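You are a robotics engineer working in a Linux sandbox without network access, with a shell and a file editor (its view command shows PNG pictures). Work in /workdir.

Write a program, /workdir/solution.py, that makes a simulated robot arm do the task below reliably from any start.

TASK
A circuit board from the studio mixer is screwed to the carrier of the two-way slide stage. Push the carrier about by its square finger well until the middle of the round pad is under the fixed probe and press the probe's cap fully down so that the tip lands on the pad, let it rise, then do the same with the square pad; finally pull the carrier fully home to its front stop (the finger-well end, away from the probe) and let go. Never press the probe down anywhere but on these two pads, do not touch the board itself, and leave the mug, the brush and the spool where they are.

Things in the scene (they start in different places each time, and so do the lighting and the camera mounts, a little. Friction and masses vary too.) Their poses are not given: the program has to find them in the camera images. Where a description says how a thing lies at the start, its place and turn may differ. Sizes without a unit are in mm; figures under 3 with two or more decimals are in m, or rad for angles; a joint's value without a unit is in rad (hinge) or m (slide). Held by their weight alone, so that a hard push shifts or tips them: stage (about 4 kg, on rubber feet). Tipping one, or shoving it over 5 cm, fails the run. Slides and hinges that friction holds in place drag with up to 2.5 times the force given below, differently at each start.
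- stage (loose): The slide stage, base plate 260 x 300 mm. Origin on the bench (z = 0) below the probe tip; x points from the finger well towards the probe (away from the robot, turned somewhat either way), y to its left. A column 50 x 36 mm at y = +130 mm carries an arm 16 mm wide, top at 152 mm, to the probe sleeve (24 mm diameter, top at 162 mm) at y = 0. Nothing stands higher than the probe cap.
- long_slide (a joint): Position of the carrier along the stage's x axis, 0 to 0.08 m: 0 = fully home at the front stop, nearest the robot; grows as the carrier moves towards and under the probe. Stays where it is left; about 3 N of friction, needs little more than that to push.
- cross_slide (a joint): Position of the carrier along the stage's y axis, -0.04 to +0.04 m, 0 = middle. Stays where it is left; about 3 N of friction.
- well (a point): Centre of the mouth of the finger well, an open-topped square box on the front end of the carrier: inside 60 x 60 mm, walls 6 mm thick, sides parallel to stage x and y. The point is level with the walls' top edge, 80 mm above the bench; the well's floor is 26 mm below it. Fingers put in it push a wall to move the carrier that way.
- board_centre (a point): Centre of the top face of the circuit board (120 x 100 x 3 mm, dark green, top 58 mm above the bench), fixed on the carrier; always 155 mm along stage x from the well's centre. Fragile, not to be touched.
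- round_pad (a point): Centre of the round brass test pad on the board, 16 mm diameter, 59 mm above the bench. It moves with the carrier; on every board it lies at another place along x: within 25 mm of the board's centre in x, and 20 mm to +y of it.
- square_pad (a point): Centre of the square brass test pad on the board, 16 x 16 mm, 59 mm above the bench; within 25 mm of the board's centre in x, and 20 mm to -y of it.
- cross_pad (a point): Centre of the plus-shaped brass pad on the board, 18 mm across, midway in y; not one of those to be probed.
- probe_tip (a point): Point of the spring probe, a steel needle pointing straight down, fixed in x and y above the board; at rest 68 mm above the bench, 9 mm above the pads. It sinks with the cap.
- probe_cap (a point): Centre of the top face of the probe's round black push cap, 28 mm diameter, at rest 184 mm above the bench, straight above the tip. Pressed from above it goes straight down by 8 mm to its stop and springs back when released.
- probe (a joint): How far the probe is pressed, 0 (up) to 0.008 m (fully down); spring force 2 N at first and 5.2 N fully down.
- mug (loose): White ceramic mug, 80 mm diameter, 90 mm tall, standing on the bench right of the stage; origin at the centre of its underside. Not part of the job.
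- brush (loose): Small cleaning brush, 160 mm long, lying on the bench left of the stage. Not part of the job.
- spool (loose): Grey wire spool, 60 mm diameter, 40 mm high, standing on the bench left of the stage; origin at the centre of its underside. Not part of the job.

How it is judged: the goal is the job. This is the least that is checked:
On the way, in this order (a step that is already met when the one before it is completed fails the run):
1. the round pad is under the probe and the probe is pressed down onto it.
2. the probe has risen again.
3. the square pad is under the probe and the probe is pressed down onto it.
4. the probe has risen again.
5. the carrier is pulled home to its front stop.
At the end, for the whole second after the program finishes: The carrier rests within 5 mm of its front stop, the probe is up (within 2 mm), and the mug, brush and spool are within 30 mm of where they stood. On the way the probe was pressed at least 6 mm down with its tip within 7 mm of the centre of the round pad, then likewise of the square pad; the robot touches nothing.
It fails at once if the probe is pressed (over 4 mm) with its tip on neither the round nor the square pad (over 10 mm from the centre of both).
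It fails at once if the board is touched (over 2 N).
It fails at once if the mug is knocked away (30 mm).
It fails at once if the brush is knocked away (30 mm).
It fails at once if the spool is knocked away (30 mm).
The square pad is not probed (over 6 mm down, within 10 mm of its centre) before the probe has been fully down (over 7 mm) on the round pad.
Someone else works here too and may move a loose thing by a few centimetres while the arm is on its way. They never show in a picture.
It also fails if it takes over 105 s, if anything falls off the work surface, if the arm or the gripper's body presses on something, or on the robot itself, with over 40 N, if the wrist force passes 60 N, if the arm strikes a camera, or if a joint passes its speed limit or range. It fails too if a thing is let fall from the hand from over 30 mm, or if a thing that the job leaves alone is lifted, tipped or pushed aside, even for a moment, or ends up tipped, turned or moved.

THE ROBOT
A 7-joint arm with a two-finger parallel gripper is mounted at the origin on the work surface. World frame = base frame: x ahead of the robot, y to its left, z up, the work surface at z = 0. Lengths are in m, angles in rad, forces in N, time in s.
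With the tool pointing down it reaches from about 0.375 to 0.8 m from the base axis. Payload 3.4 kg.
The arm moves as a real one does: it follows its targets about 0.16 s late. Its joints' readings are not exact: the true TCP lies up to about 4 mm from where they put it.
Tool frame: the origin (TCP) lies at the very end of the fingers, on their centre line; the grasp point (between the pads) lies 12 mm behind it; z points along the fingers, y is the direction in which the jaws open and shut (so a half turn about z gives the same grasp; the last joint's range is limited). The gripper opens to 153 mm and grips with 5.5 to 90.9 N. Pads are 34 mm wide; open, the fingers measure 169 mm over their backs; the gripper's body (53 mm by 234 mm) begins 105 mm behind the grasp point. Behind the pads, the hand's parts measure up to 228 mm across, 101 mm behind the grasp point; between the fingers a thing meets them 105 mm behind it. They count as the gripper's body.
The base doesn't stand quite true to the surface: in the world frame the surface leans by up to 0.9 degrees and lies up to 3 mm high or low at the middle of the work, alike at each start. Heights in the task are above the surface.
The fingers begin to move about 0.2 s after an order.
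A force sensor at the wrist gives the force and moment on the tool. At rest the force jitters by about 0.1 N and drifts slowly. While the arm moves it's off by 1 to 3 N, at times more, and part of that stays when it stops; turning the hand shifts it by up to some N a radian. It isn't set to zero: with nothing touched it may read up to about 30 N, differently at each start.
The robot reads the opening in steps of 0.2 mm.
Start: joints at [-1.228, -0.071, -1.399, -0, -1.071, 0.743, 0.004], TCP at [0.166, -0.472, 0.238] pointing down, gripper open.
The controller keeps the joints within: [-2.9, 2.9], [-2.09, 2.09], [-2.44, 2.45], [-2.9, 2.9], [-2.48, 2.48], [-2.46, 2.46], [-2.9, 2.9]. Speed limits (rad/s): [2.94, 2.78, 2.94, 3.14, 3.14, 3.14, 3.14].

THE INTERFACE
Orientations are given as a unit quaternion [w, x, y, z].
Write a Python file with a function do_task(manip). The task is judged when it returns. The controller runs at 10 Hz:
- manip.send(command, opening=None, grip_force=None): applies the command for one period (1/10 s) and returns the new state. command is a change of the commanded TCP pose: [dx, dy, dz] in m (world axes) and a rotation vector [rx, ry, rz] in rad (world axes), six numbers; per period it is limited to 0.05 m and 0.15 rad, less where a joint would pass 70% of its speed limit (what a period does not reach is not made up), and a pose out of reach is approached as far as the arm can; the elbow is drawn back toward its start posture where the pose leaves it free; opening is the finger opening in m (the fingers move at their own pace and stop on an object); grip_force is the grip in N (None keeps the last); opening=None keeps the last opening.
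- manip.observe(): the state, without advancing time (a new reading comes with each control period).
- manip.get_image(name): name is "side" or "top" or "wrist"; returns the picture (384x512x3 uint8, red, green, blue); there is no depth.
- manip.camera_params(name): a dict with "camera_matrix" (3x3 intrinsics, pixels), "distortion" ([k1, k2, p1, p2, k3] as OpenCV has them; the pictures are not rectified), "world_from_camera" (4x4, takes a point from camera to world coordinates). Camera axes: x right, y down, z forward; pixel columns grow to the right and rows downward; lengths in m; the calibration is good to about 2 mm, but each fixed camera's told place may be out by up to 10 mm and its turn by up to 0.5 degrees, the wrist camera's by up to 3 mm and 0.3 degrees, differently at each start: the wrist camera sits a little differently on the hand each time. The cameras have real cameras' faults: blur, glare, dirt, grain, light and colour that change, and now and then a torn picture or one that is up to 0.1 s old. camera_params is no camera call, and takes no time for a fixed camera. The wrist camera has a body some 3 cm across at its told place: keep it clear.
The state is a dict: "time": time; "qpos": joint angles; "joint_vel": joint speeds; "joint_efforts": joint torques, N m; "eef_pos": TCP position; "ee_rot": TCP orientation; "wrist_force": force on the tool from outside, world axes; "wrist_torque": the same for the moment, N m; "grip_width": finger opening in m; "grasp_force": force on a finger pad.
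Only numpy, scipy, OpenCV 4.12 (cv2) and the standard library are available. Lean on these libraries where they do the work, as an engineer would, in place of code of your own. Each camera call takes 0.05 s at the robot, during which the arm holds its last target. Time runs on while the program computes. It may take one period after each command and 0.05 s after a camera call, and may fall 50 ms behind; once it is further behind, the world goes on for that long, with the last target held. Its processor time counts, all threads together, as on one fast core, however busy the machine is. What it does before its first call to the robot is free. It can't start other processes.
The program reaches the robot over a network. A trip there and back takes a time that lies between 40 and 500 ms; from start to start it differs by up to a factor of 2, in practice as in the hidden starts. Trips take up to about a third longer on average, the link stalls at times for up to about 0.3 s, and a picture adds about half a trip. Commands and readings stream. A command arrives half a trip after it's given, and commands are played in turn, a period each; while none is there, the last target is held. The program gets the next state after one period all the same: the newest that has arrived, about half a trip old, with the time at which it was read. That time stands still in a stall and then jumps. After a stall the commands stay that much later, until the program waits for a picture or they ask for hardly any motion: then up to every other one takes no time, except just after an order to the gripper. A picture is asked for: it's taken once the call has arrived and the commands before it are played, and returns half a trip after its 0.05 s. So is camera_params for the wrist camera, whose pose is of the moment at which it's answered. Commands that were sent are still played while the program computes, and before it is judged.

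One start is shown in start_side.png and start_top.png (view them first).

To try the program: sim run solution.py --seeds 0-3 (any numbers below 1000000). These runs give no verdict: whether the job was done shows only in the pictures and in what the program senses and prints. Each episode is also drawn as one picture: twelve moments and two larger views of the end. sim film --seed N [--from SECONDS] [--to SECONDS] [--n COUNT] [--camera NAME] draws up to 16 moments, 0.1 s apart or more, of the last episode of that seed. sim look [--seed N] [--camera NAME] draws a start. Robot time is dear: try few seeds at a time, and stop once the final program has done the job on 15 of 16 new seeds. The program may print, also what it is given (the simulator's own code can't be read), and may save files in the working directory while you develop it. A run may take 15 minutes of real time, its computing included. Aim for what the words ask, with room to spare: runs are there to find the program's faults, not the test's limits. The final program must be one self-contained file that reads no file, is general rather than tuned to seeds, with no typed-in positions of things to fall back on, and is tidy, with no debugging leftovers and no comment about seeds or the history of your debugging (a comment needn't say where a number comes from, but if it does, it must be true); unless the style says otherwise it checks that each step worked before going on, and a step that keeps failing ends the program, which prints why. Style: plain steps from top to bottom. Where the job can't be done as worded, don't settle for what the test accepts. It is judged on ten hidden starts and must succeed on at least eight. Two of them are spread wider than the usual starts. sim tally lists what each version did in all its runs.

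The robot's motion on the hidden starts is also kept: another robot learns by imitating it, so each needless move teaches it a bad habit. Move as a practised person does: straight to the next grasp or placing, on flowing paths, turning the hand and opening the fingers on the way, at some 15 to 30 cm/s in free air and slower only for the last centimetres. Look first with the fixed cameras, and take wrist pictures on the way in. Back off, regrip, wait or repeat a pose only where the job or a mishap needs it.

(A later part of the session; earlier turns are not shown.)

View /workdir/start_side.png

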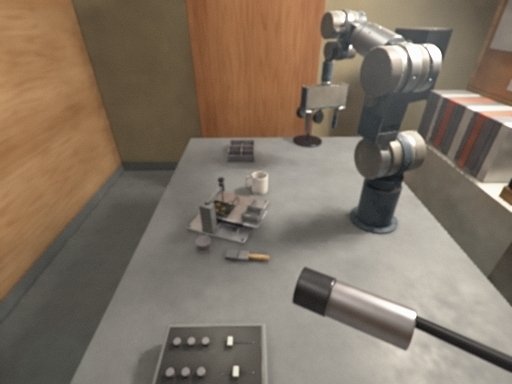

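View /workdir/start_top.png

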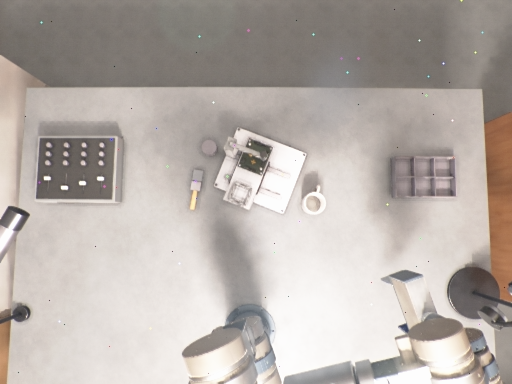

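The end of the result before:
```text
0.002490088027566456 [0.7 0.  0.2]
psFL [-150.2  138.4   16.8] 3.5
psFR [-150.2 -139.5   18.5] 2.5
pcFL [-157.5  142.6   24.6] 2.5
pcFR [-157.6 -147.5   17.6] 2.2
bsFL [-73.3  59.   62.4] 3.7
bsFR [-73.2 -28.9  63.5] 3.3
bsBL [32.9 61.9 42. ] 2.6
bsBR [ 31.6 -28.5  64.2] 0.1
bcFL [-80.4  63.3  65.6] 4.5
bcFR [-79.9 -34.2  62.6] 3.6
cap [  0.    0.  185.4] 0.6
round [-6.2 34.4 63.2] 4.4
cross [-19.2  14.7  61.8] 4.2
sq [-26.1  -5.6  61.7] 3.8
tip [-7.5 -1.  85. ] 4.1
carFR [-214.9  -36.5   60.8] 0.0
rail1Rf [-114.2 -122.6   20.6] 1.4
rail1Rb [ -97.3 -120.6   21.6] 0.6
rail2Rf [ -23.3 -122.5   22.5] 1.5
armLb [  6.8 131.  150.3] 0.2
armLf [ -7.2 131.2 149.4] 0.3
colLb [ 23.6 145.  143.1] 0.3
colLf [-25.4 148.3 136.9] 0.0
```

```bash
cd /workdir; cat >> tri.py <<'E'
print('--- BA')
F['pcBL']={10:(1294,888)};F['pcBR']={10:(1826,899)};F['bcBL']={9:(401,836),10:(1431,1003)};F['bcBR']={9:(607,838),10:(1627,1007)}
names=dict(px0=-150,px1=90,py=140,pz=15,cx0=-160,cx1=100,cy=150,cz=14,bx=-20,by=15,sx=54,sy=44,sz=60,rx=14,kx=0,qx=-6,tz=68,ry=122,rz=22,r0=-114,r1=-97,r2=-23,ay=131,ax=8,ly=148,lx=25,lz=140,carx=-195,cary=52,carz=52)
def pts(v):
    g=type('g',(),dict(zip(names,v))); b=np.array([g.bx,g.by,0])
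    return dict(psFL=(g.px0,g.py,g.pz),psFR=(g.px0,-g.py,g.pz),psBL=(g.px1,g.py,g.pz),psBR=(g.px1,-g.py,g.pz),
    pcFL=(g.cx0,g.cy,g.cz),pcFR=(g.cx0,-g.cy,g.cz),pcBL=(g.cx1,g.cy,g.cz),pcBR=(g.cx1,-g.cy,g.cz),
    bsFL=b+(-g.sx,g.sy,g.sz),bsFR=b+(-g.sx,-g.sy,g.sz),bsBL=b+(g.sx,g.sy,g.sz),bsBR=b+(g.sx,-g.sy,g.sz),
    bcFL=b+(-60,50,58),bcFR=b+(-60,-50,58),bcBL=b+(60,50,58),bcBR=b+(60,-50,58),cap=(0,0,184),round=b+(g.rx,20,59),cross=b+(g.kx,0,59),sq=b+(g.qx,-20,59),
    tip=(0,0,g.tz),carFL=b+(g.carx,g.cary,g.carz),carFR=b+(g.carx,-g.cary,g.carz),rail1Rf=(g.r0,-g.ry,g.rz),rail1Rb=(g.r1,-g.ry,g.rz),rail2Rf=(g.r2,-g.ry,g.rz),
    armLb=(g.ax,g.ay,152),armLf=(-g.ax,g.ay,152),colLb=(g.lx,g.ly,g.lz),colLf=(-g.lx,g.ly,g.lz))
n=len(names); ids=[5,7,9,10]
def f(x):
    p=pts(x[:n]); r=[]
    for k,o in F.items():
        for i,uv in o.items():
            q=x[n+6*ids.index(i):][:6]
            w=Rot.from_rotvec(q[3:]/1000).apply(np.array(p[k])/1000)+X['cap']*[1,1,0]+q[:3]/1000
            r+=list(project(P[i][2],w)[0]-((np.array(uv)-off[i])/2-.25))
    return np.r_[r,x[n:]/20]
r=least_squares(f,np.r_[list(names.values()),np.zeros(24)],loss='soft_l1',f_scale=.5)
print({k:round(float(v),1) for k,v in zip(names,r.x)}); print(r.x[n:].reshape(4,6)); print(r.fun[:-24])
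E
python3 tri.py | sed -n '/BA/,$p'
```

```text
--- BA
{'px0': -151.2, 'px1': 94.0, 'py': 143.3, 'pz': 9.4, 'cx0': -159.3, 'cx1': 101.8, 'cy': 151.0, 'cz': 8.6, 'bx': -19.3, 'by': 16.4, 'sx': 52.9, 'sy': 45.0, 'sz': 58.6, 'rx': 16.7, 'kx': 2.3, 'qx': -5.0, 'tz': 74.1, 'ry': 121.8, 'rz': 18.8, 'r0': -112.3, 'r1': -96.5, 'r2': -20.6, 'ay': 132.6, 'ax': 7.1, 'ly': 148.8, 'lx': 24.7, 'lz': 140.9, 'carx': -203.8, 'cary': 54.4, 'carz': 44.6}
[[-2.6 -4.  -1.  -4.3 -2.9  2.7]
 [ 3.   1.4 -7.   0.6 24.   2.4]
 [-1.6 -1.3 -3.5 -6.   9.2  0.6]
 [-2.5 -1.5 -3.1 -4.8  7.7 -1.4]]
[ -0.    0.    0.4   0.1   1.    0.2  -0.3  -0.1   0.5  -0.6  -0.2   0.5
   0.9   0.1   0.8   0.    0.4  -0.1   0.3   0.1  -0.1  -0.7  -0.2  -0.2
  -0.1  -0.4  -0.2   0.1   0.2  -0.   -0.3   0.2  -0.1   0.5  -0.1   0.3
   0.1  -0.5  -0.   -0.    0.1  -0.6  -0.1   0.2  -0.3   0.2   0.4  -0.6
   0.1  -0.1 -10.2  -4.8  -0.3   0.6   0.2  -0.    0.1   0.6   0.4  -0.4
  -0.1  -0.1   1.7   0.7  -0.    0.   -0.6  -0.1  -0.7   0.4  -0.2   0.1
   0.3   0.3   0.5   0.7   0.    0.1   1.1   0.4   0.8  -0.2   0.6   0.1
   0.5   0.3   0.3  -0.1  -0.   -0.2  -0.4   1.   -0.7   0.1  -0.5  -2.4
  -0.2  -2.3   0.3   0.2   0.4  -0.4  -0.    0.1   0.4   0.1  -0.1  -0.1
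  -0.3   0.3   0.1   4.    0.6  -0.2  -0.1  -0.1  -1.1  -0.1   0.1  -0.3
  -1.2  -0.2   0.3  -0.1   0.    0.3   0.   -0.2  -0.4   0.6  -0.2   0.2
   0.4  -1.1  -0.2  -0.9   0.1   0.4  -0.    0.2  -0.4  -0.2  -0.4  -0.5
  -0.1  -0.1  -1.6   0.1  -1.5  -0.3]
```

```bash
cd /workdir; cat ex_common.py > p2.py; cat >> p2.py <<'E'
def do_task(manip):
    import time
    A=Arm(manip)
    _,x,y,yaw=coarse(*A.pic('top')); print(x,y,yaw)
    def S(a,b,z): return np.array([x+a*np.cos(yaw)-b*np.sin(yaw),y+a*np.sin(yaw)+b*np.cos(yaw),z])
    for p,dy in [(S(-.125,-.08,.24),-.7),(S(-.04,-.08,.24),0),(S(-.12,0,.24),0),(S(-.155,0,.11),0),(S(-.155,0,.21),0),(S(0,0,.21),0)]:
        A.move(p,down(yaw+dy),opening=0,v=.25); A.wait(2); A.pic()
    pickle.dump((A.pics,A.log),open(f'd/p2_{x:.3f}_{y:.3f}.pkl','wb'))
E
sim run p2.py --seeds 2-7 | grep -v picture; python3 -c "
import pickle,cv2,numpy as np,glob
rows=[]
for f in sorted(glob.glob('d/p2_*')):
    P,L=pickle.load(open(f,'rb')); rows.append(np.hstack([P[i][1][...,::-1] for i in (1,2,4,6)]))
cv2.imwrite('m.png',np.vstack(rows))
"
```

View /workdir/m.png

```text
seed 2: ran (10.67 s, 0.05 s of it while the program computed)
  peaks (forces smoothed over 0.04 s; joint_speed as a share of its limit): {'wrist_N': 2.93, 'joint_speed': 0.43}
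  printed:
    0.6660000000000003 0.00800000000000034 -0.5455197
seed 3: ran (10.16 s, 0.05 s of it while the program computed)
  peaks (forces smoothed over 0.04 s; joint_speed as a share of its limit): {'wrist_N': 2.88, 'joint_speed': 0.38}
  printed:
    0.6020000000000002 -0.019999999999999685 -0.22232561
seed 4: ran (10.16 s, 0.05 s of it while the program computed)
  peaks (forces smoothed over 0.04 s; joint_speed as a share of its limit): {'wrist_N': 2.91, 'joint_speed': 0.41}
  printed:
    0.6060000000000002 0.016000000000000347 -0.31501526
seed 5: ran (11.27 s, 0.05 s of it while the program computed)
  peaks (forces smoothed over 0.04 s; joint_speed as a share of its limit): {'wrist_N': 2.78, 'joint_speed': 0.38}
  printed:
    0.5820000000000002 0.1920000000000005 0.2783332
seed 6: ran (10.61 s)
  peaks (forces smoothed over 0.04 s; joint_speed as a share of its limit): {'wrist_N': 2.95, 'joint_speed': 0.41}
  printed:
    0.6980000000000003 0.05200000000000038 0.061106227
seed 7: ran (12.52 s)
  peaks (forces smoothed over 0.04 s; joint_speed as a share of its limit): {'wrist_N': 2.81, 'joint_speed': 0.4}
  printed:
    0.6380000000000002 0.24400000000000055 0.049757097
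6 run
```

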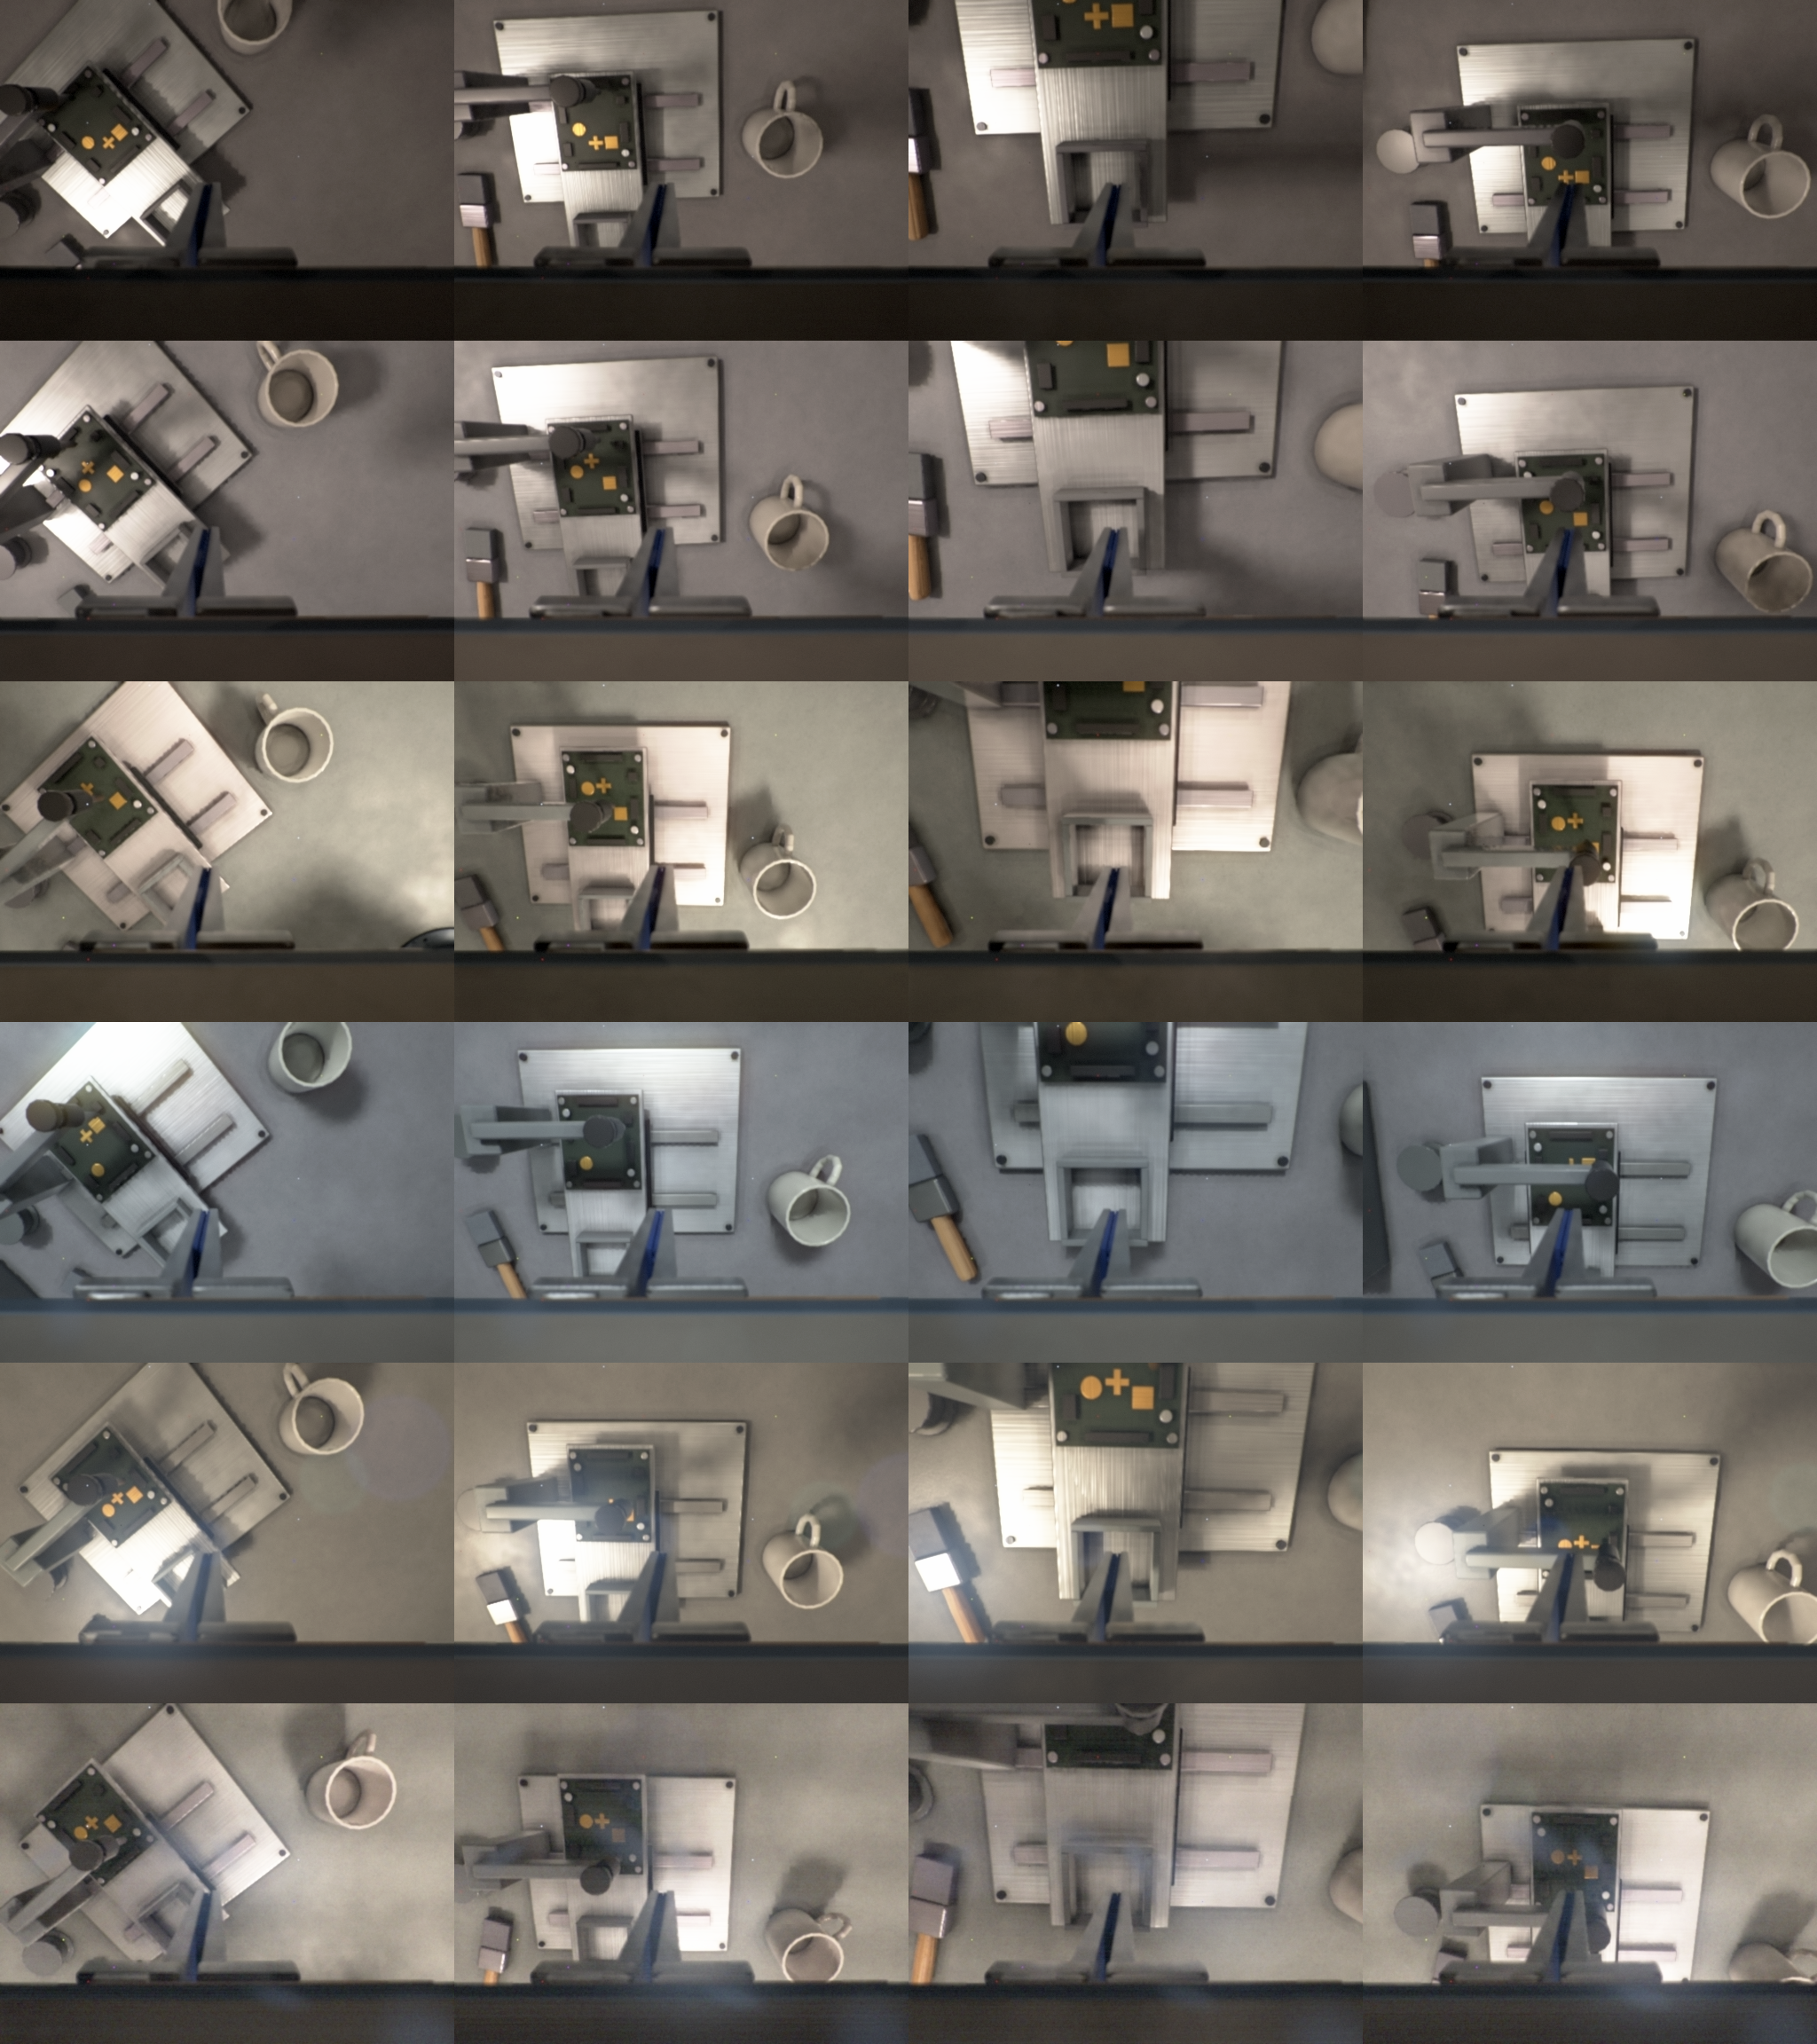

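```bash
cd /workdir; cat > vis.py <<'E'
from dataclasses import dataclass, replace

import cv2
import numpy as np
from scipy.ndimage import map_coordinates
from scipy.spatial.transform import Rotation

# ---------------------------------------------------------------- the stage (m)
PLATE_Z, BOARD_Z, PAD_Z, CAP_Z = 0.010, 0.058, 0.059, 0.184
WELL_X, WELL_TOP, WELL_HALF = -0.155, 0.080, 0.030      # x from the board's centre
PAD_Y = {"round": 0.020, "square": -0.020}
PAD_HALF = 0.008

# Boxes (low corner, high corner) that can hide other parts from a camera.
FIXED_BOXES = np.array([
    [[-0.010, 0.000, 0.130], [0.010, 0.140, 0.153]],     # arm
    [[-0.015, -0.015, 0.125], [0.015, 0.015, 0.185]],    # sleeve and cap
    [[-0.008, -0.008, 0.095], [0.008, 0.008, 0.125]],    # probe body
    [[-0.004, -0.004, 0.068], [0.004, 0.004, 0.095]],    # needle
    [[-0.027, 0.110, 0.011], [0.027, 0.150, 0.145]]])    # column
CARRIER_BOXES = np.array([
    [[-0.203, -0.058, 0.020], [0.068, 0.058, 0.055]],    # carrier
    [[-0.193, -0.038, 0.055], [-0.117, 0.038, 0.081]]])  # well
# Where the hand, with shut fingers, shows in the wrist picture (pixels).
HAND_OUTLINE = np.array([[0, 308], [70, 308], [80, 283], [170, 283], [216, 205], [250, 205], [256, 283],
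                         [335, 283], [340, 308], [512, 308], [512, 384], [0, 384]])


def rectangle(x0, x1, half_y, z, bright):
    """Edge samples of an outline: rows of point, direction from dark to bright, weight."""
    sign = 1 if bright else -1
    xs, ys = np.arange(x0 + 0.004, x1, 0.008), np.arange(0.004 - half_y, half_y, 0.008)
    return np.array([[x, s * half_y, z, 0, -s * sign, 0, 0.5] for x in xs for s in (-1, 1)]
                    + [[x, y, z, s * sign, 0, 0, 0.5] for y in ys for x, s in ((x0, 1), (x1, -1))])


def disc(x, y, z, radius, bright):
    """Edge samples of a screw head, as for rectangle()."""
    sign = -1 if bright else 1
    return np.array([[x + radius * np.cos(a), y + radius * np.sin(a), z, sign * np.cos(a), sign * np.sin(a), 0, 1]
                     for a in np.arange(12) * np.pi / 6])


PLATE_EDGES = np.vstack([rectangle(-0.160, 0.100, 0.150, PLATE_Z, True)]
                        + [disc(x, y, PLATE_Z + 0.001, 0.0055, False) for x in (-0.152, 0.092) for y in (-0.142, 0.142)])
BOARD_EDGES = np.vstack([rectangle(-0.060, 0.060, 0.050, BOARD_Z, False)]
                        + [disc(x, y, BOARD_Z + 0.002, 0.004, True) for x in (-0.054, 0.054) for y in (-0.044, 0.044)])
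EDGES = np.vstack([PLATE_EDGES, BOARD_EDGES])
ON_BOARD = np.arange(len(EDGES)) >= len(PLATE_EDGES)


@dataclass
class Stage:
    """The stage's pose in the world, and the board's centre (x, y) in the stage's frame."""
    origin: np.ndarray
    turn: Rotation
    board: np.ndarray

    @property
    def yaw(self):
        return self.turn.as_euler("ZYX")[0]

    def to_world(self, points):
        return self.turn.apply(points) + self.origin

    def from_world(self, points):
        return self.turn.inv().apply(points - self.origin)

    def edge_points(self):
        return EDGES[:, :3] + np.outer(ON_BOARD, [*self.board, 0])

    def changed(self, d):
        """Moved by d: shift (3) and turn (3) along the stage's own axes, then the board's shift (2)."""
        return Stage(self.to_world(d[:3]), self.turn * Rotation.from_rotvec(d[3:6]), self.board + d[6:])

    def hidden(self, points, eye):
        """Which of the points (stage frame) the stage itself hides from the eye (world)."""
        boxes = np.vstack([FIXED_BOXES, CARRIER_BOXES + [*self.board, 0]])
        ray = self.from_world(eye) - points + 1e-9
        t = (boxes[:, :, None] - points) / ray
        enter, leave = t.min(1).max(-1), t.max(1).min(-1)
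        return ((enter < leave) & (leave > 0)).any(0)


# ---------------------------------------------------------------- seeing
class Picture:
    def __init__(self, image, params, hand_in_view):
        self.image = image
        self.matrix, self.distortion = params["camera_matrix"], params["distortion"]
        self.pose = params["world_from_camera"]
        self.eye = self.pose[:3, 3]
        self.shade = np.log(image.astype(np.float32).mean(2) + 20)
        self.clear = np.zeros(image.shape[:2], np.uint8)
        self.clear[4:-4, 4:-4] = 1
        if hand_in_view:
            cv2.fillPoly(self.clear, [HAND_OUTLINE], 0)

    def project(self, points):
        local = (points - self.eye) @ self.pose[:3, :3]
        x, y = local[..., 0] / local[..., 2], local[..., 1] / local[..., 2]
        k1, k2, p1, p2, k3 = self.distortion
        r2 = np.minimum(x * x + y * y, 1.2)
        radial = 1 + r2 * (k1 + r2 * (k2 + r2 * k3))
        bent = np.stack([x * radial + 2 * p1 * x * y + p2 * (r2 + 2 * x * x),
                         y * radial + 2 * p2 * x * y + p1 * (r2 + 2 * y * y)], -1)
        return bent * np.diag(self.matrix)[:2] + self.matrix[:2, 2]

    def plan_view(self, layer, stage, xs, ys, z):
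        """A layer resampled on a level grid of the stage's frame (rows x, columns y), and where it is valid."""
        grid = np.stack(np.broadcast_arrays(xs[:, None], ys[None], z), -1)
        pixels = self.project(stage.to_world(grid.reshape(-1, 3))).reshape(len(xs), len(ys), 2)
        return sample(layer, pixels), sample(self.clear, pixels, cv2.INTER_NEAREST) > 0, grid


def sample(layer, pixels, how=cv2.INTER_LINEAR):
    return cv2.remap(layer, pixels.astype(np.float32), None, how)


def slopes(view, valid, blur):
    """Gradient of a plan view as complex numbers x + iy, strong edges capped at length 1."""
    smooth = cv2.GaussianBlur(view, (0, 0), blur)
    g = (cv2.Scharr(smooth, -1, 0, 1) + 1j * cv2.Scharr(smooth, -1, 1, 0)) / 32
    return g / (abs(g) + 0.02) * cv2.erode(valid.astype(np.uint8), np.ones((5, 5)))


def edge_match(g, edges, step):
    """How well an outline fits the gradient g with its origin at each cell."""
    cells = np.round(edges[:, :2] / step).astype(int)
    low = np.minimum(cells.min(0), 0)
    kernel = np.zeros((*(cells.max(0) - low + 1), 2), np.float32)
    np.add.at(kernel, tuple((cells - low).T), edges[:, 3:5] * edges[:, 6:] / edges[:, 6].sum())
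    return sum(cv2.filter2D(part.astype(np.float32), -1, kernel[..., i], anchor=(-int(low[1]), -int(low[0])),
                            borderType=cv2.BORDER_CONSTANT) for i, part in enumerate((g.real, g.imag)))


def search_stage(picture, guess, reach, step):
    """The stage's pose to a few mm, with the board within `reach` of where the guess has it."""
    axis = np.arange(-reach - 0.22, reach + 0.22, step)
    stage = Stage(guess.to_world([*guess.board, 0]), guess.turn, np.zeros(2))

    def gradient(z):
        view, valid, grid = picture.plan_view(picture.shade, stage, axis, axis, z)
        return slopes(view, valid, 1.0), grid[..., :2]

    # Nearly all of the stage's edges run along its x or y: their commonest direction is its yaw.
    g, _ = gradient(BOARD_Z)
    angle, strength = np.angle(g ** 4), abs(g) ** 2
    peak = np.angle((strength * np.exp(1j * angle)).sum())
    for _ in range(5):
        peak = np.angle((strength * np.exp(3 * np.cos(angle - peak) + 1j * angle)).sum())
    stage = stage.changed(np.array([0, 0, 0, 0, 0, peak / 4, 0, 0]))

    def best(z, edges, centre, limit):
        g, xy = gradient(z)
        score = np.where((abs(xy - centre) < limit).all(-1), edge_match(g, edges, step), -1)
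        return xy[np.unravel_index(score.argmax(), score.shape)]

    board = best(BOARD_Z, BOARD_EDGES, 0, reach)
    origin = best(PLATE_Z, PLATE_EDGES, board, [0.07, 0.05])
    return stage.changed(np.r_[origin, 0, 0, 0, 0, board - origin])


def fit_stage(picture, start, debug=None):
    """Fit the model's edges to the picture. Returns the stage and the share of plate and board edges found."""
    smooth = cv2.GaussianBlur(picture.shade, (0, 0), 0.8)
    trust = 1 / np.array([0.05, 0.05, 0.006, 0.004, 0.004, 0.1, 0.05, 0.05])
    d = np.zeros(8)
    for reach in (6, 4, 3, 2, 2):
        stage = start.changed(d)
        points = stage.edge_points()
        pixels = picture.project(stage.to_world(points))
        along = picture.project(stage.to_world(points + 1e-3 * np.cross(EDGES[:, 3:6], [0, 0, 1]))) - pixels
        normal = along[:, ::-1] * [1, -1] / np.linalg.norm(along, axis=1, keepdims=True)
        seen = (sample(picture.clear, pixels[None], cv2.INTER_NEAREST)[0] > 0) & ~stage.hidden(points, picture.eye)

        offsets = np.arange(-reach - 0.5, reach + 0.6, 0.25)
        profile = sample(smooth, pixels[:, None] + offsets[:, None] * normal[:, None], cv2.INTER_CUBIC)
        rise, offsets = profile[:, 4:] - profile[:, :-4], offsets[2:-2]
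        pick = (rise * np.exp(-0.5 * (offsets / (2 * reach)) ** 2)).argmax(1)
        found = seen & (rise[np.arange(len(pick)), pick] > 0.02) & (abs(offsets[pick]) < reach)
        error = offsets[pick]

        def across(nudge):
            moved = start.changed(d + nudge)
            return ((picture.project(moved.to_world(moved.edge_points())) - pixels) * normal).sum(1)

        jacobian = np.stack([across(1e-4 * e) for e in np.eye(8)], 1) / 1e-4
        change = np.zeros(8)
        for _ in range(6):
            left = error - jacobian @ change
            weight = found * EDGES[:, 6] ** 2 / (1 + (left / (0.3 * reach)) ** 2)
            change = np.linalg.solve(jacobian.T @ (weight[:, None] * jacobian) + np.diag(trust ** 2),
                                     jacobian.T @ (weight * error) - trust ** 2 * d)
        d = d + change
    good = found & (abs(left) < 1)
    shares = [(good & part) @ EDGES[:, 6] / max((seen & part) @ EDGES[:, 6], 30) for part in (~ON_BOARD, ON_BOARD)]
    if debug is not None: debug.update(pixels=pixels,normal=normal,error=error,found=found,seen=seen,good=good)
    return start.changed(d), shares


def measure_pad(picture, stage, name):
    """The pad's x from the board's centre and the share of it in view, or None if it doesn't show."""
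    step = 0.0005
    xs, ys = np.arange(-80, 81) * step, np.arange(-20, 21) * step
    rgb = picture.image.astype(np.float32)
    view, valid, grid = picture.plan_view(rgb[..., 0] - 0.6 * rgb[..., 2], stage,
                                          xs + stage.board[0], ys + stage.board[1] + PAD_Y[name], PAD_Z)
    valid &= ~stage.hidden(grid.reshape(-1, 3), picture.eye).reshape(valid.shape)
    x, y = np.meshgrid(np.arange(-26, 27) * step, ys, indexing="ij")
    size = np.hypot(x, y) if name == "round" else np.maximum(abs(x), abs(y))
    shape = np.clip((PAD_HALF - size) / 0.002 + 0.5, 0, 1)
    best, result = 0.8, None
    for i in range(len(xs) - len(x) + 1):
        use = valid[i:i + len(x)]
        share = shape[use].sum() / shape.sum()
        if share > 0.4:
            values = view[i:i + len(x)][use]
            match = np.corrcoef(values, shape[use])[0, 1] if values.std() > 4 else 0
            if match > best:
                best, result = match, (xs[i + len(x) // 2], share, match)
    return result
E
cat > tv.py <<'E'
import pickle,glob,time,sys
from vis import *
np.set_printoptions(precision=1,suppress=True,linewidth=200)
rows=[];ALL=[]
def draw(pic,dbg):
    im=cv2.resize(pic.image[:320,:,::-1],None,fx=2,fy=2)
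    for p,s,g in zip(dbg['pixels'],dbg['seen'],dbg['good']):
        if s: cv2.circle(im,tuple((p*2+.5).round().astype(int).tolist()),1,(0,255,0) if g else (0,0,255),-1)
    return im
for f in sorted(glob.glob('d/p2_*'))+['d/p1.pkl']:
    P,L=pickle.load(open(f,'rb')); print(f); row=[]
    st=Stage(np.array([.62,0,0]),Rotation.identity(),np.zeros(2))
    for k,(name,im,c,s,p) in enumerate(P):
        if name=='side': continue
        pic=Picture(im,c,name=='wrist'); t=time.time()
        s0=search_stage(pic,st,.3,.004) if name=='top' else search_stage(pic,st,.06,.0025)
        t1=time.time(); dbg={}
        st,sh=fit_stage(pic,s0,dbg); t2=time.time()
        pads=[measure_pad(pic,st,n) for n in PAD_Y]
        print(name,st.origin*1e3,np.degrees(st.turn.as_euler('ZYX')),s0.board*1e3,st.board*1e3,np.array(sh)*100,[None if q is None else (np.array(q)*[1e3,100,100]).round(1).tolist() for q in pads],np.array([t1-t,t2-t1,time.time()-t2])*1e3)
        row.append(draw(pic,dbg))
        if name=='wrist': ALL.append((f,pic,st,dbg))
    rows.append(np.hstack([row[i] for i in (2,4)]))
cv2.imwrite('m.png',np.vstack(rows[3:6]))
pickle.dump(ALL,open('d/all.pk','wb'))
E
python3 tv.py
```

View /workdir/m.png

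```text
d/p2_0.582_0.192.pkl
top [583.2 207.4   3.6] [-1.8  0.   0. ] [-28.   4.] [ -3.7 -10.1] [40.7 37.4] [None, [-21.0, 100.0, 82.6]] [56.5  7.4 18.9]
wrist [622.6 205.9  -5.1] [17.5  0.1  0.1] [-45.   12.5] [-40.1  14.9] [84.  78.1] [[-5.5, 100.0, 95.6], [-23.5, 100.0, 95.5]] [37.6  6.9 18.2]
wrist [619.6 207.5  -4.6] [18.1  0.   0.2] [-40.  15.] [-39.3  14.8] [85.3 78.9] [[-5.5, 100.0, 95.8], [-24.0, 100.0, 94.3]] [38.4  7.8 18.9]
wrist [623.9 204.3  -4.3] [16.9  0.1  0.2] [-42.5  17.5] [-40.  15.] [83.6 83.9] [[-6.0, 100.0, 96.3], [-24.0, 100.0, 94.2]] [38.1  7.6 19.4]
wrist [630.4 209.    2.8] [17.4  0.   0.2] [-40.   17.5] [-40.6  15.1] [85.6 77.8] [None, [-24.0, 99.9, 97.8]] [37.9  7.  13.2]
wrist [614.5 203.1  -7.4] [17.4  0.   0.2] [-42.5  12.5] [-39.2  15. ] [81.  85.2] [[-7.0, 100.0, 97.2], [-24.5, 100.0, 95.6]] [36.6  7.  18.9]
wrist [621.9 205.8  -3.3] [17.5 -0.1  0.1] [-42.5  17.5] [-40.7  15.3] [90.9 73.9] [[-4.0, 91.6, 96.3], [-23.0, 89.6, 93.1]] [42.3  7.6 20.3]
d/p2_0.602_-0.020.pkl
top [635.2 -34.6  -8.2] [-11.   0.  -0.] [-48.  20.] [-36.   17.9] [97.6 71.7] [[-2.5, 100.0, 92.2], [-18.5, 100.0, 89.7]] [46.3  7.6 20.9]
wrist [638.7 -24.6  -1.5] [-11.1   0.1   0.1] [-35.   17.5] [-37.5  17. ] [85.8 82.5] [[-2.5, 100.0, 93.4], [-17.5, 100.0, 96.1]] [39.3  8.9 22.7]
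wrist [635.2 -22.7  -1.5] [-10.3   0.    0.2] [-37.5  17.5] [-37.4  16.6] [86.7 78.7] [[-2.0, 100.0, 94.6], [-17.5, 100.0, 95.9]] [39.4  8.8 21.4]
wrist [637.2 -26.8  -1.9] [-11.3   0.1   0.2] [-40.   17.5] [-36.8  17.1] [96.4 78.1] [[-3.0, 100.0, 94.9], [-18.5, 100.0, 96.1]] [42.   8.2 21.5]
wrist [644.4 -24.2   5.3] [-10.8  -0.    0.2] [-30.   17.5] [-36.8  16.7] [79.8 88.9] [None, [-19.0, 98.4, 98.1]] [42.   8.2 17.7]
wrist [626.9 -25.1  -5.7] [-10.8  -0.    0.2] [-45.  15.] [-35.5  17.1] [90.6 85.4] [[-3.5, 100.0, 96.0], [-19.0, 100.0, 96.4]] [42.3  7.9 23.5]
wrist [633.9 -24.2   0.2] [-10.6  -0.1   0.2] [-37.5  17.5] [-37.3  17. ] [92.3 72.5] [[-1.5, 81.7, 96.1], [-16.5, 62.0, 96.9]] [44.5  8.7 18.4]
d/p2_0.606_0.016.pkl
top [596.3  -7.6  -2.1] [-2.7  0.   0. ] [0. 4.] [ 5.6 15.8] [29.  40.1] [[22.0, 63.7, 81.4], None] [70.3  9.3 16.6]
wrist [609.    5.5  -4.6] [-18.7   0.    0. ] [ 2.5 17.5] [ 3.9 14. ] [89.7 79.1] [None, [-17.0, 100.0, 96.4]] [40.7  8.5 17.5]
wrist [606.7   5.8  -4.8] [-18.2   0.1   0.1] [ 5.  12.5] [ 3.6 14.3] [79.9 77.4] [[15.5, 100.0, 96.1], [-16.5, 79.3, 96.5]] [40.4  9.2 19.6]
wrist [606.8   3.2  -5.2] [-19.1   0.1   0.1] [ 2.5 10. ] [ 5.4 14.5] [81.4 87.6] [None, [-18.0, 70.2, 96.7]] [42.8  8.8 16. ]
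wrist [617.    7.3   2.6] [-18.4  -0.    0.1] [ 7.5 12.5] [ 4.5 13.6] [81.  77.1] [None, None] [43.8  8.6 16.7]
wrist [596.7   3.6  -9.6] [-18.5  -0.    0.1] [ 0.  17.5] [ 6.1 15. ] [80.2 88.3] [None, [-18.5, 100.0, 96.0]] [47.   9.6 17.2]
wrist [605.3   4.7  -3.7] [-18.3  -0.    0.1] [ 5. 15.] [ 3.1 14.8] [77.2 72.3] [[15.5, 100.0, 96.9], None] [47.   8.9 20.8]
d/p2_0.638_0.244.pkl
top [665.5 217.1  -7.3] [ 2.5  0.  -0. ] [-28.  32.] [-32.6  23.3] [92.8 33.3] [None, None] [50.5  8.7 23.6]
wrist [668.2 223.4  -3.6] [2.3 0.  0. ] [-22.5  32.5] [-20.   32.8] [83.5 79.6] [[-25.5, 100.0, 95.0], [15.5, 81.0, 95.6]] [39.9  8.5 25. ]
wrist [664.4 221.9  -3.3] [ 3.2  0.  -0. ] [-20.  35.] [-21.1  32.9] [88.2 78.2] [[-24.0, 100.0, 95.6], None] [39.4  8.2 15.1]
wrist [666.2 218.9  -4.6] [ 2.2  0.  -0. ] [-20.   32.5] [-18.6  33.4] [88.4 85.5] [[-25.5, 100.0, 95.3], [15.0, 55.7, 95.6]] [38.2  7.8 19.8]
wrist [673.  225.    2.6] [2.6 0.  0. ] [-17.5  32.5] [-19.5  32.7] [93.1 78.6] [[-26.0, 88.3, 95.3], None] [42.2  8.1 16.6]
wrist [658.1 217.2  -7.1] [2.6 0.  0.1] [-22.5  32.5] [-18.2  33.7] [85.2 85. ] [[-25.5, 100.0, 94.9], [15.0, 67.1, 96.3]] [44.8  7.8 25.6]
wrist [664.8 220.4  -1.3] [ 2.7  0.1 -0. ] [-20.   32.5] [-21.5  33.2] [86.4 80.3] [[-24.0, 96.9, 96.3], None] [44.7  9.2 18.4]
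d/p2_0.666_0.008.pkl
top [685.4  -0.4   0.3] [-13.2   0.    0. ] [-12.  32.] [-15.7  27.3] [24.9 43. ] [None, None] [50.7  8.8 23.8]
wrist [640.1  -9.7  -2.8] [-32.2   0.1   0. ] [ 2.5 27.5] [ 3.3 27.5] [86.9 76.4] [[-16.0, 99.2, 95.9], [-23.0, 100.0, 96.1]] [41.6  9.6 19. ]
wrist [637.  -10.4  -2.9] [-31.5   0.1   0. ] [ 5. 30.] [ 3.3 27.9] [83.3 74.7] [None, None] [39.8  7.6 15.8]
wrist [637.2 -13.9  -3.3] [-32.7   0.1  -0. ] [10. 25.] [ 2.7 28.1] [89.7 68.6] [[-16.5, 97.9, 95.3], [-22.5, 93.0, 95.7]] [40.2  8.5 15.8]
wrist [647.2 -10.    4.3] [-32.3   0.    0. ] [ 5. 25.] [ 2.7 26.9] [83.2 78.4] [[-17.0, 100.0, 97.5], [-24.0, 100.0, 97.9]] [40.5  7.6 16.7]
wrist [635.7 -10.2  12.1] [-32.3   0.1   0. ] [ 2.5 20. ] [-0.6 23.3] [66.1 75. ] [None, [-25.5, 100.0, 91.5]] [42.1  8.2 21.4]
wrist [635.2 -10.5   0.2] [-32.1   0.1   0.1] [ 2.5 22.5] [ 1.4 28. ] [86.6 83.3] [[-13.0, 40.7, 95.7], None] [42.4  8.  21.1]
d/p2_0.698_0.052.pkl
top [663.3  26.9  -8.2] [ 2.3  0.  -0. ] [20. 24.] [20.2 17.9] [96.9 42.2] [None, None] [46.7  8.2 15.7]
wrist [668.5  36.2  -1.2] [ 2.5  0.1 -0. ] [35. 25.] [34.1 23.6] [78.8 89.7] [[9.0, 62.7, 96.4], [-8.5, 89.8, 95.9]] [38.8  8.4 18.8]
wrist [664.2  32.9  -0.5] [3.1 0.1 0. ] [32.5 25. ] [34.  23.7] [80.7 79.8] [[10.0, 100.0, 96.0], [-7.5, 100.0, 94.2]] [38.4  7.8 20.1]
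wrist [668.   30.6  -2.1] [ 2.   0.2 -0. ] [32.5 25. ] [34.4 24.1] [91.2 81. ] [[8.5, 100.0, 95.9], [-8.0, 54.7, 96.5]] [39.2  8.3 19.8]
wrist [675.3  33.1   4.2] [2.3 0.  0. ] [35. 30.] [34.5 24.3] [92.7 66.2] [None, None] [42.3  8.1 14.6]
wrist [655.9  31.5  -5.6] [2.4 0.1 0. ] [25. 20.] [37.3 23.8] [87.3 85.5] [[6.5, 100.0, 97.4], None] [45.1  8.8 19.6]
wrist [663.4  31.4   1.6] [2.3 0.  0. ] [32.5 25. ] [33.6 23.9] [86.6 80.4] [[9.5, 100.0, 95.4], [-8.5, 100.0, 92.3]] [44.1  8.1 22.4]
d/p1.pkl
top [676.9  42.9  -9.7] [-0.3  0.  -0. ] [-24.  16.] [-20.1  16. ] [90.9 69.3] [[15.0, 100.0, 91.3], [-5.5, 100.0, 88.9]] [47.9  8.3 22.1]
wrist [685.5  32.7  -2.5] [0.1 0.  0. ] [-12.5  17.5] [-19.1  16.2] [98.1 97.5] [[15.0, 75.0, 97.8], [-6.0, 100.0, 96.7]] [39.5  7.6 19.4]
wrist [684.1  31.9  -2.3] [0.1 0.1 0. ] [-12.5  20. ] [-18.9  16.3] [97.2 84. ] [None, [-6.0, 88.1, 97.9]] [38.3  8.4 15.2]
wrist [684.   31.7  -1.1] [0.1 0.  0.1] [-10.  20.] [-18.6  16.5] [95.1 80.3] [None, None] [38.   7.9 11.5]
wrist [683.8  28.9   0.1] [0.1 0.  0.1] [-25.  20.] [-19.1  17.1] [88.7 82.7] [[14.5, 100.0, 98.8], [-6.5, 100.0, 98.2]] [45.6  8.5 20.5]
wrist [687.8  32.9  -0.2] [0.1 0.  0.1] [-20.  15.] [-19.2  16.3] [92.1 78.9] [[15.0, 100.0, 98.2], [-6.5, 100.0, 97.8]] [44.3  8.4 23.4]
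wrist [690.1  33.2   0.2] [0.1 0.  0.1] [-17.5  17.5] [-19.3  16.2] [94.1 86.7] [[15.0, 100.0, 96.9], [-6.5, 100.0, 96.6]] [45.   8.9 24.2]
wrist [685.8  31.7  -1.6] [ 0.1 -0.   0.2] [-22.5  17.5] [-19.2  16.5] [100.   85.9] [None, [-6.0, 100.0, 97.0]] [45.5  8.8 21.4]
wrist [685.6  31.7  -1.8] [-0.   0.   0.1] [-20.  20.] [-19.5  16.6] [96.7 80.9] [[15.0, 40.1, 96.4], [-5.0, 100.0, 96.8]] [46.   9.9 23.1]
wrist [685.   31.3  -1.4] [-0.   0.   0.2] [-22.5  17.5] [-21.2  16.6] [92.6 71.3] [[19.5, 40.1, 93.5], None] [49.   8.7 17.1]
```

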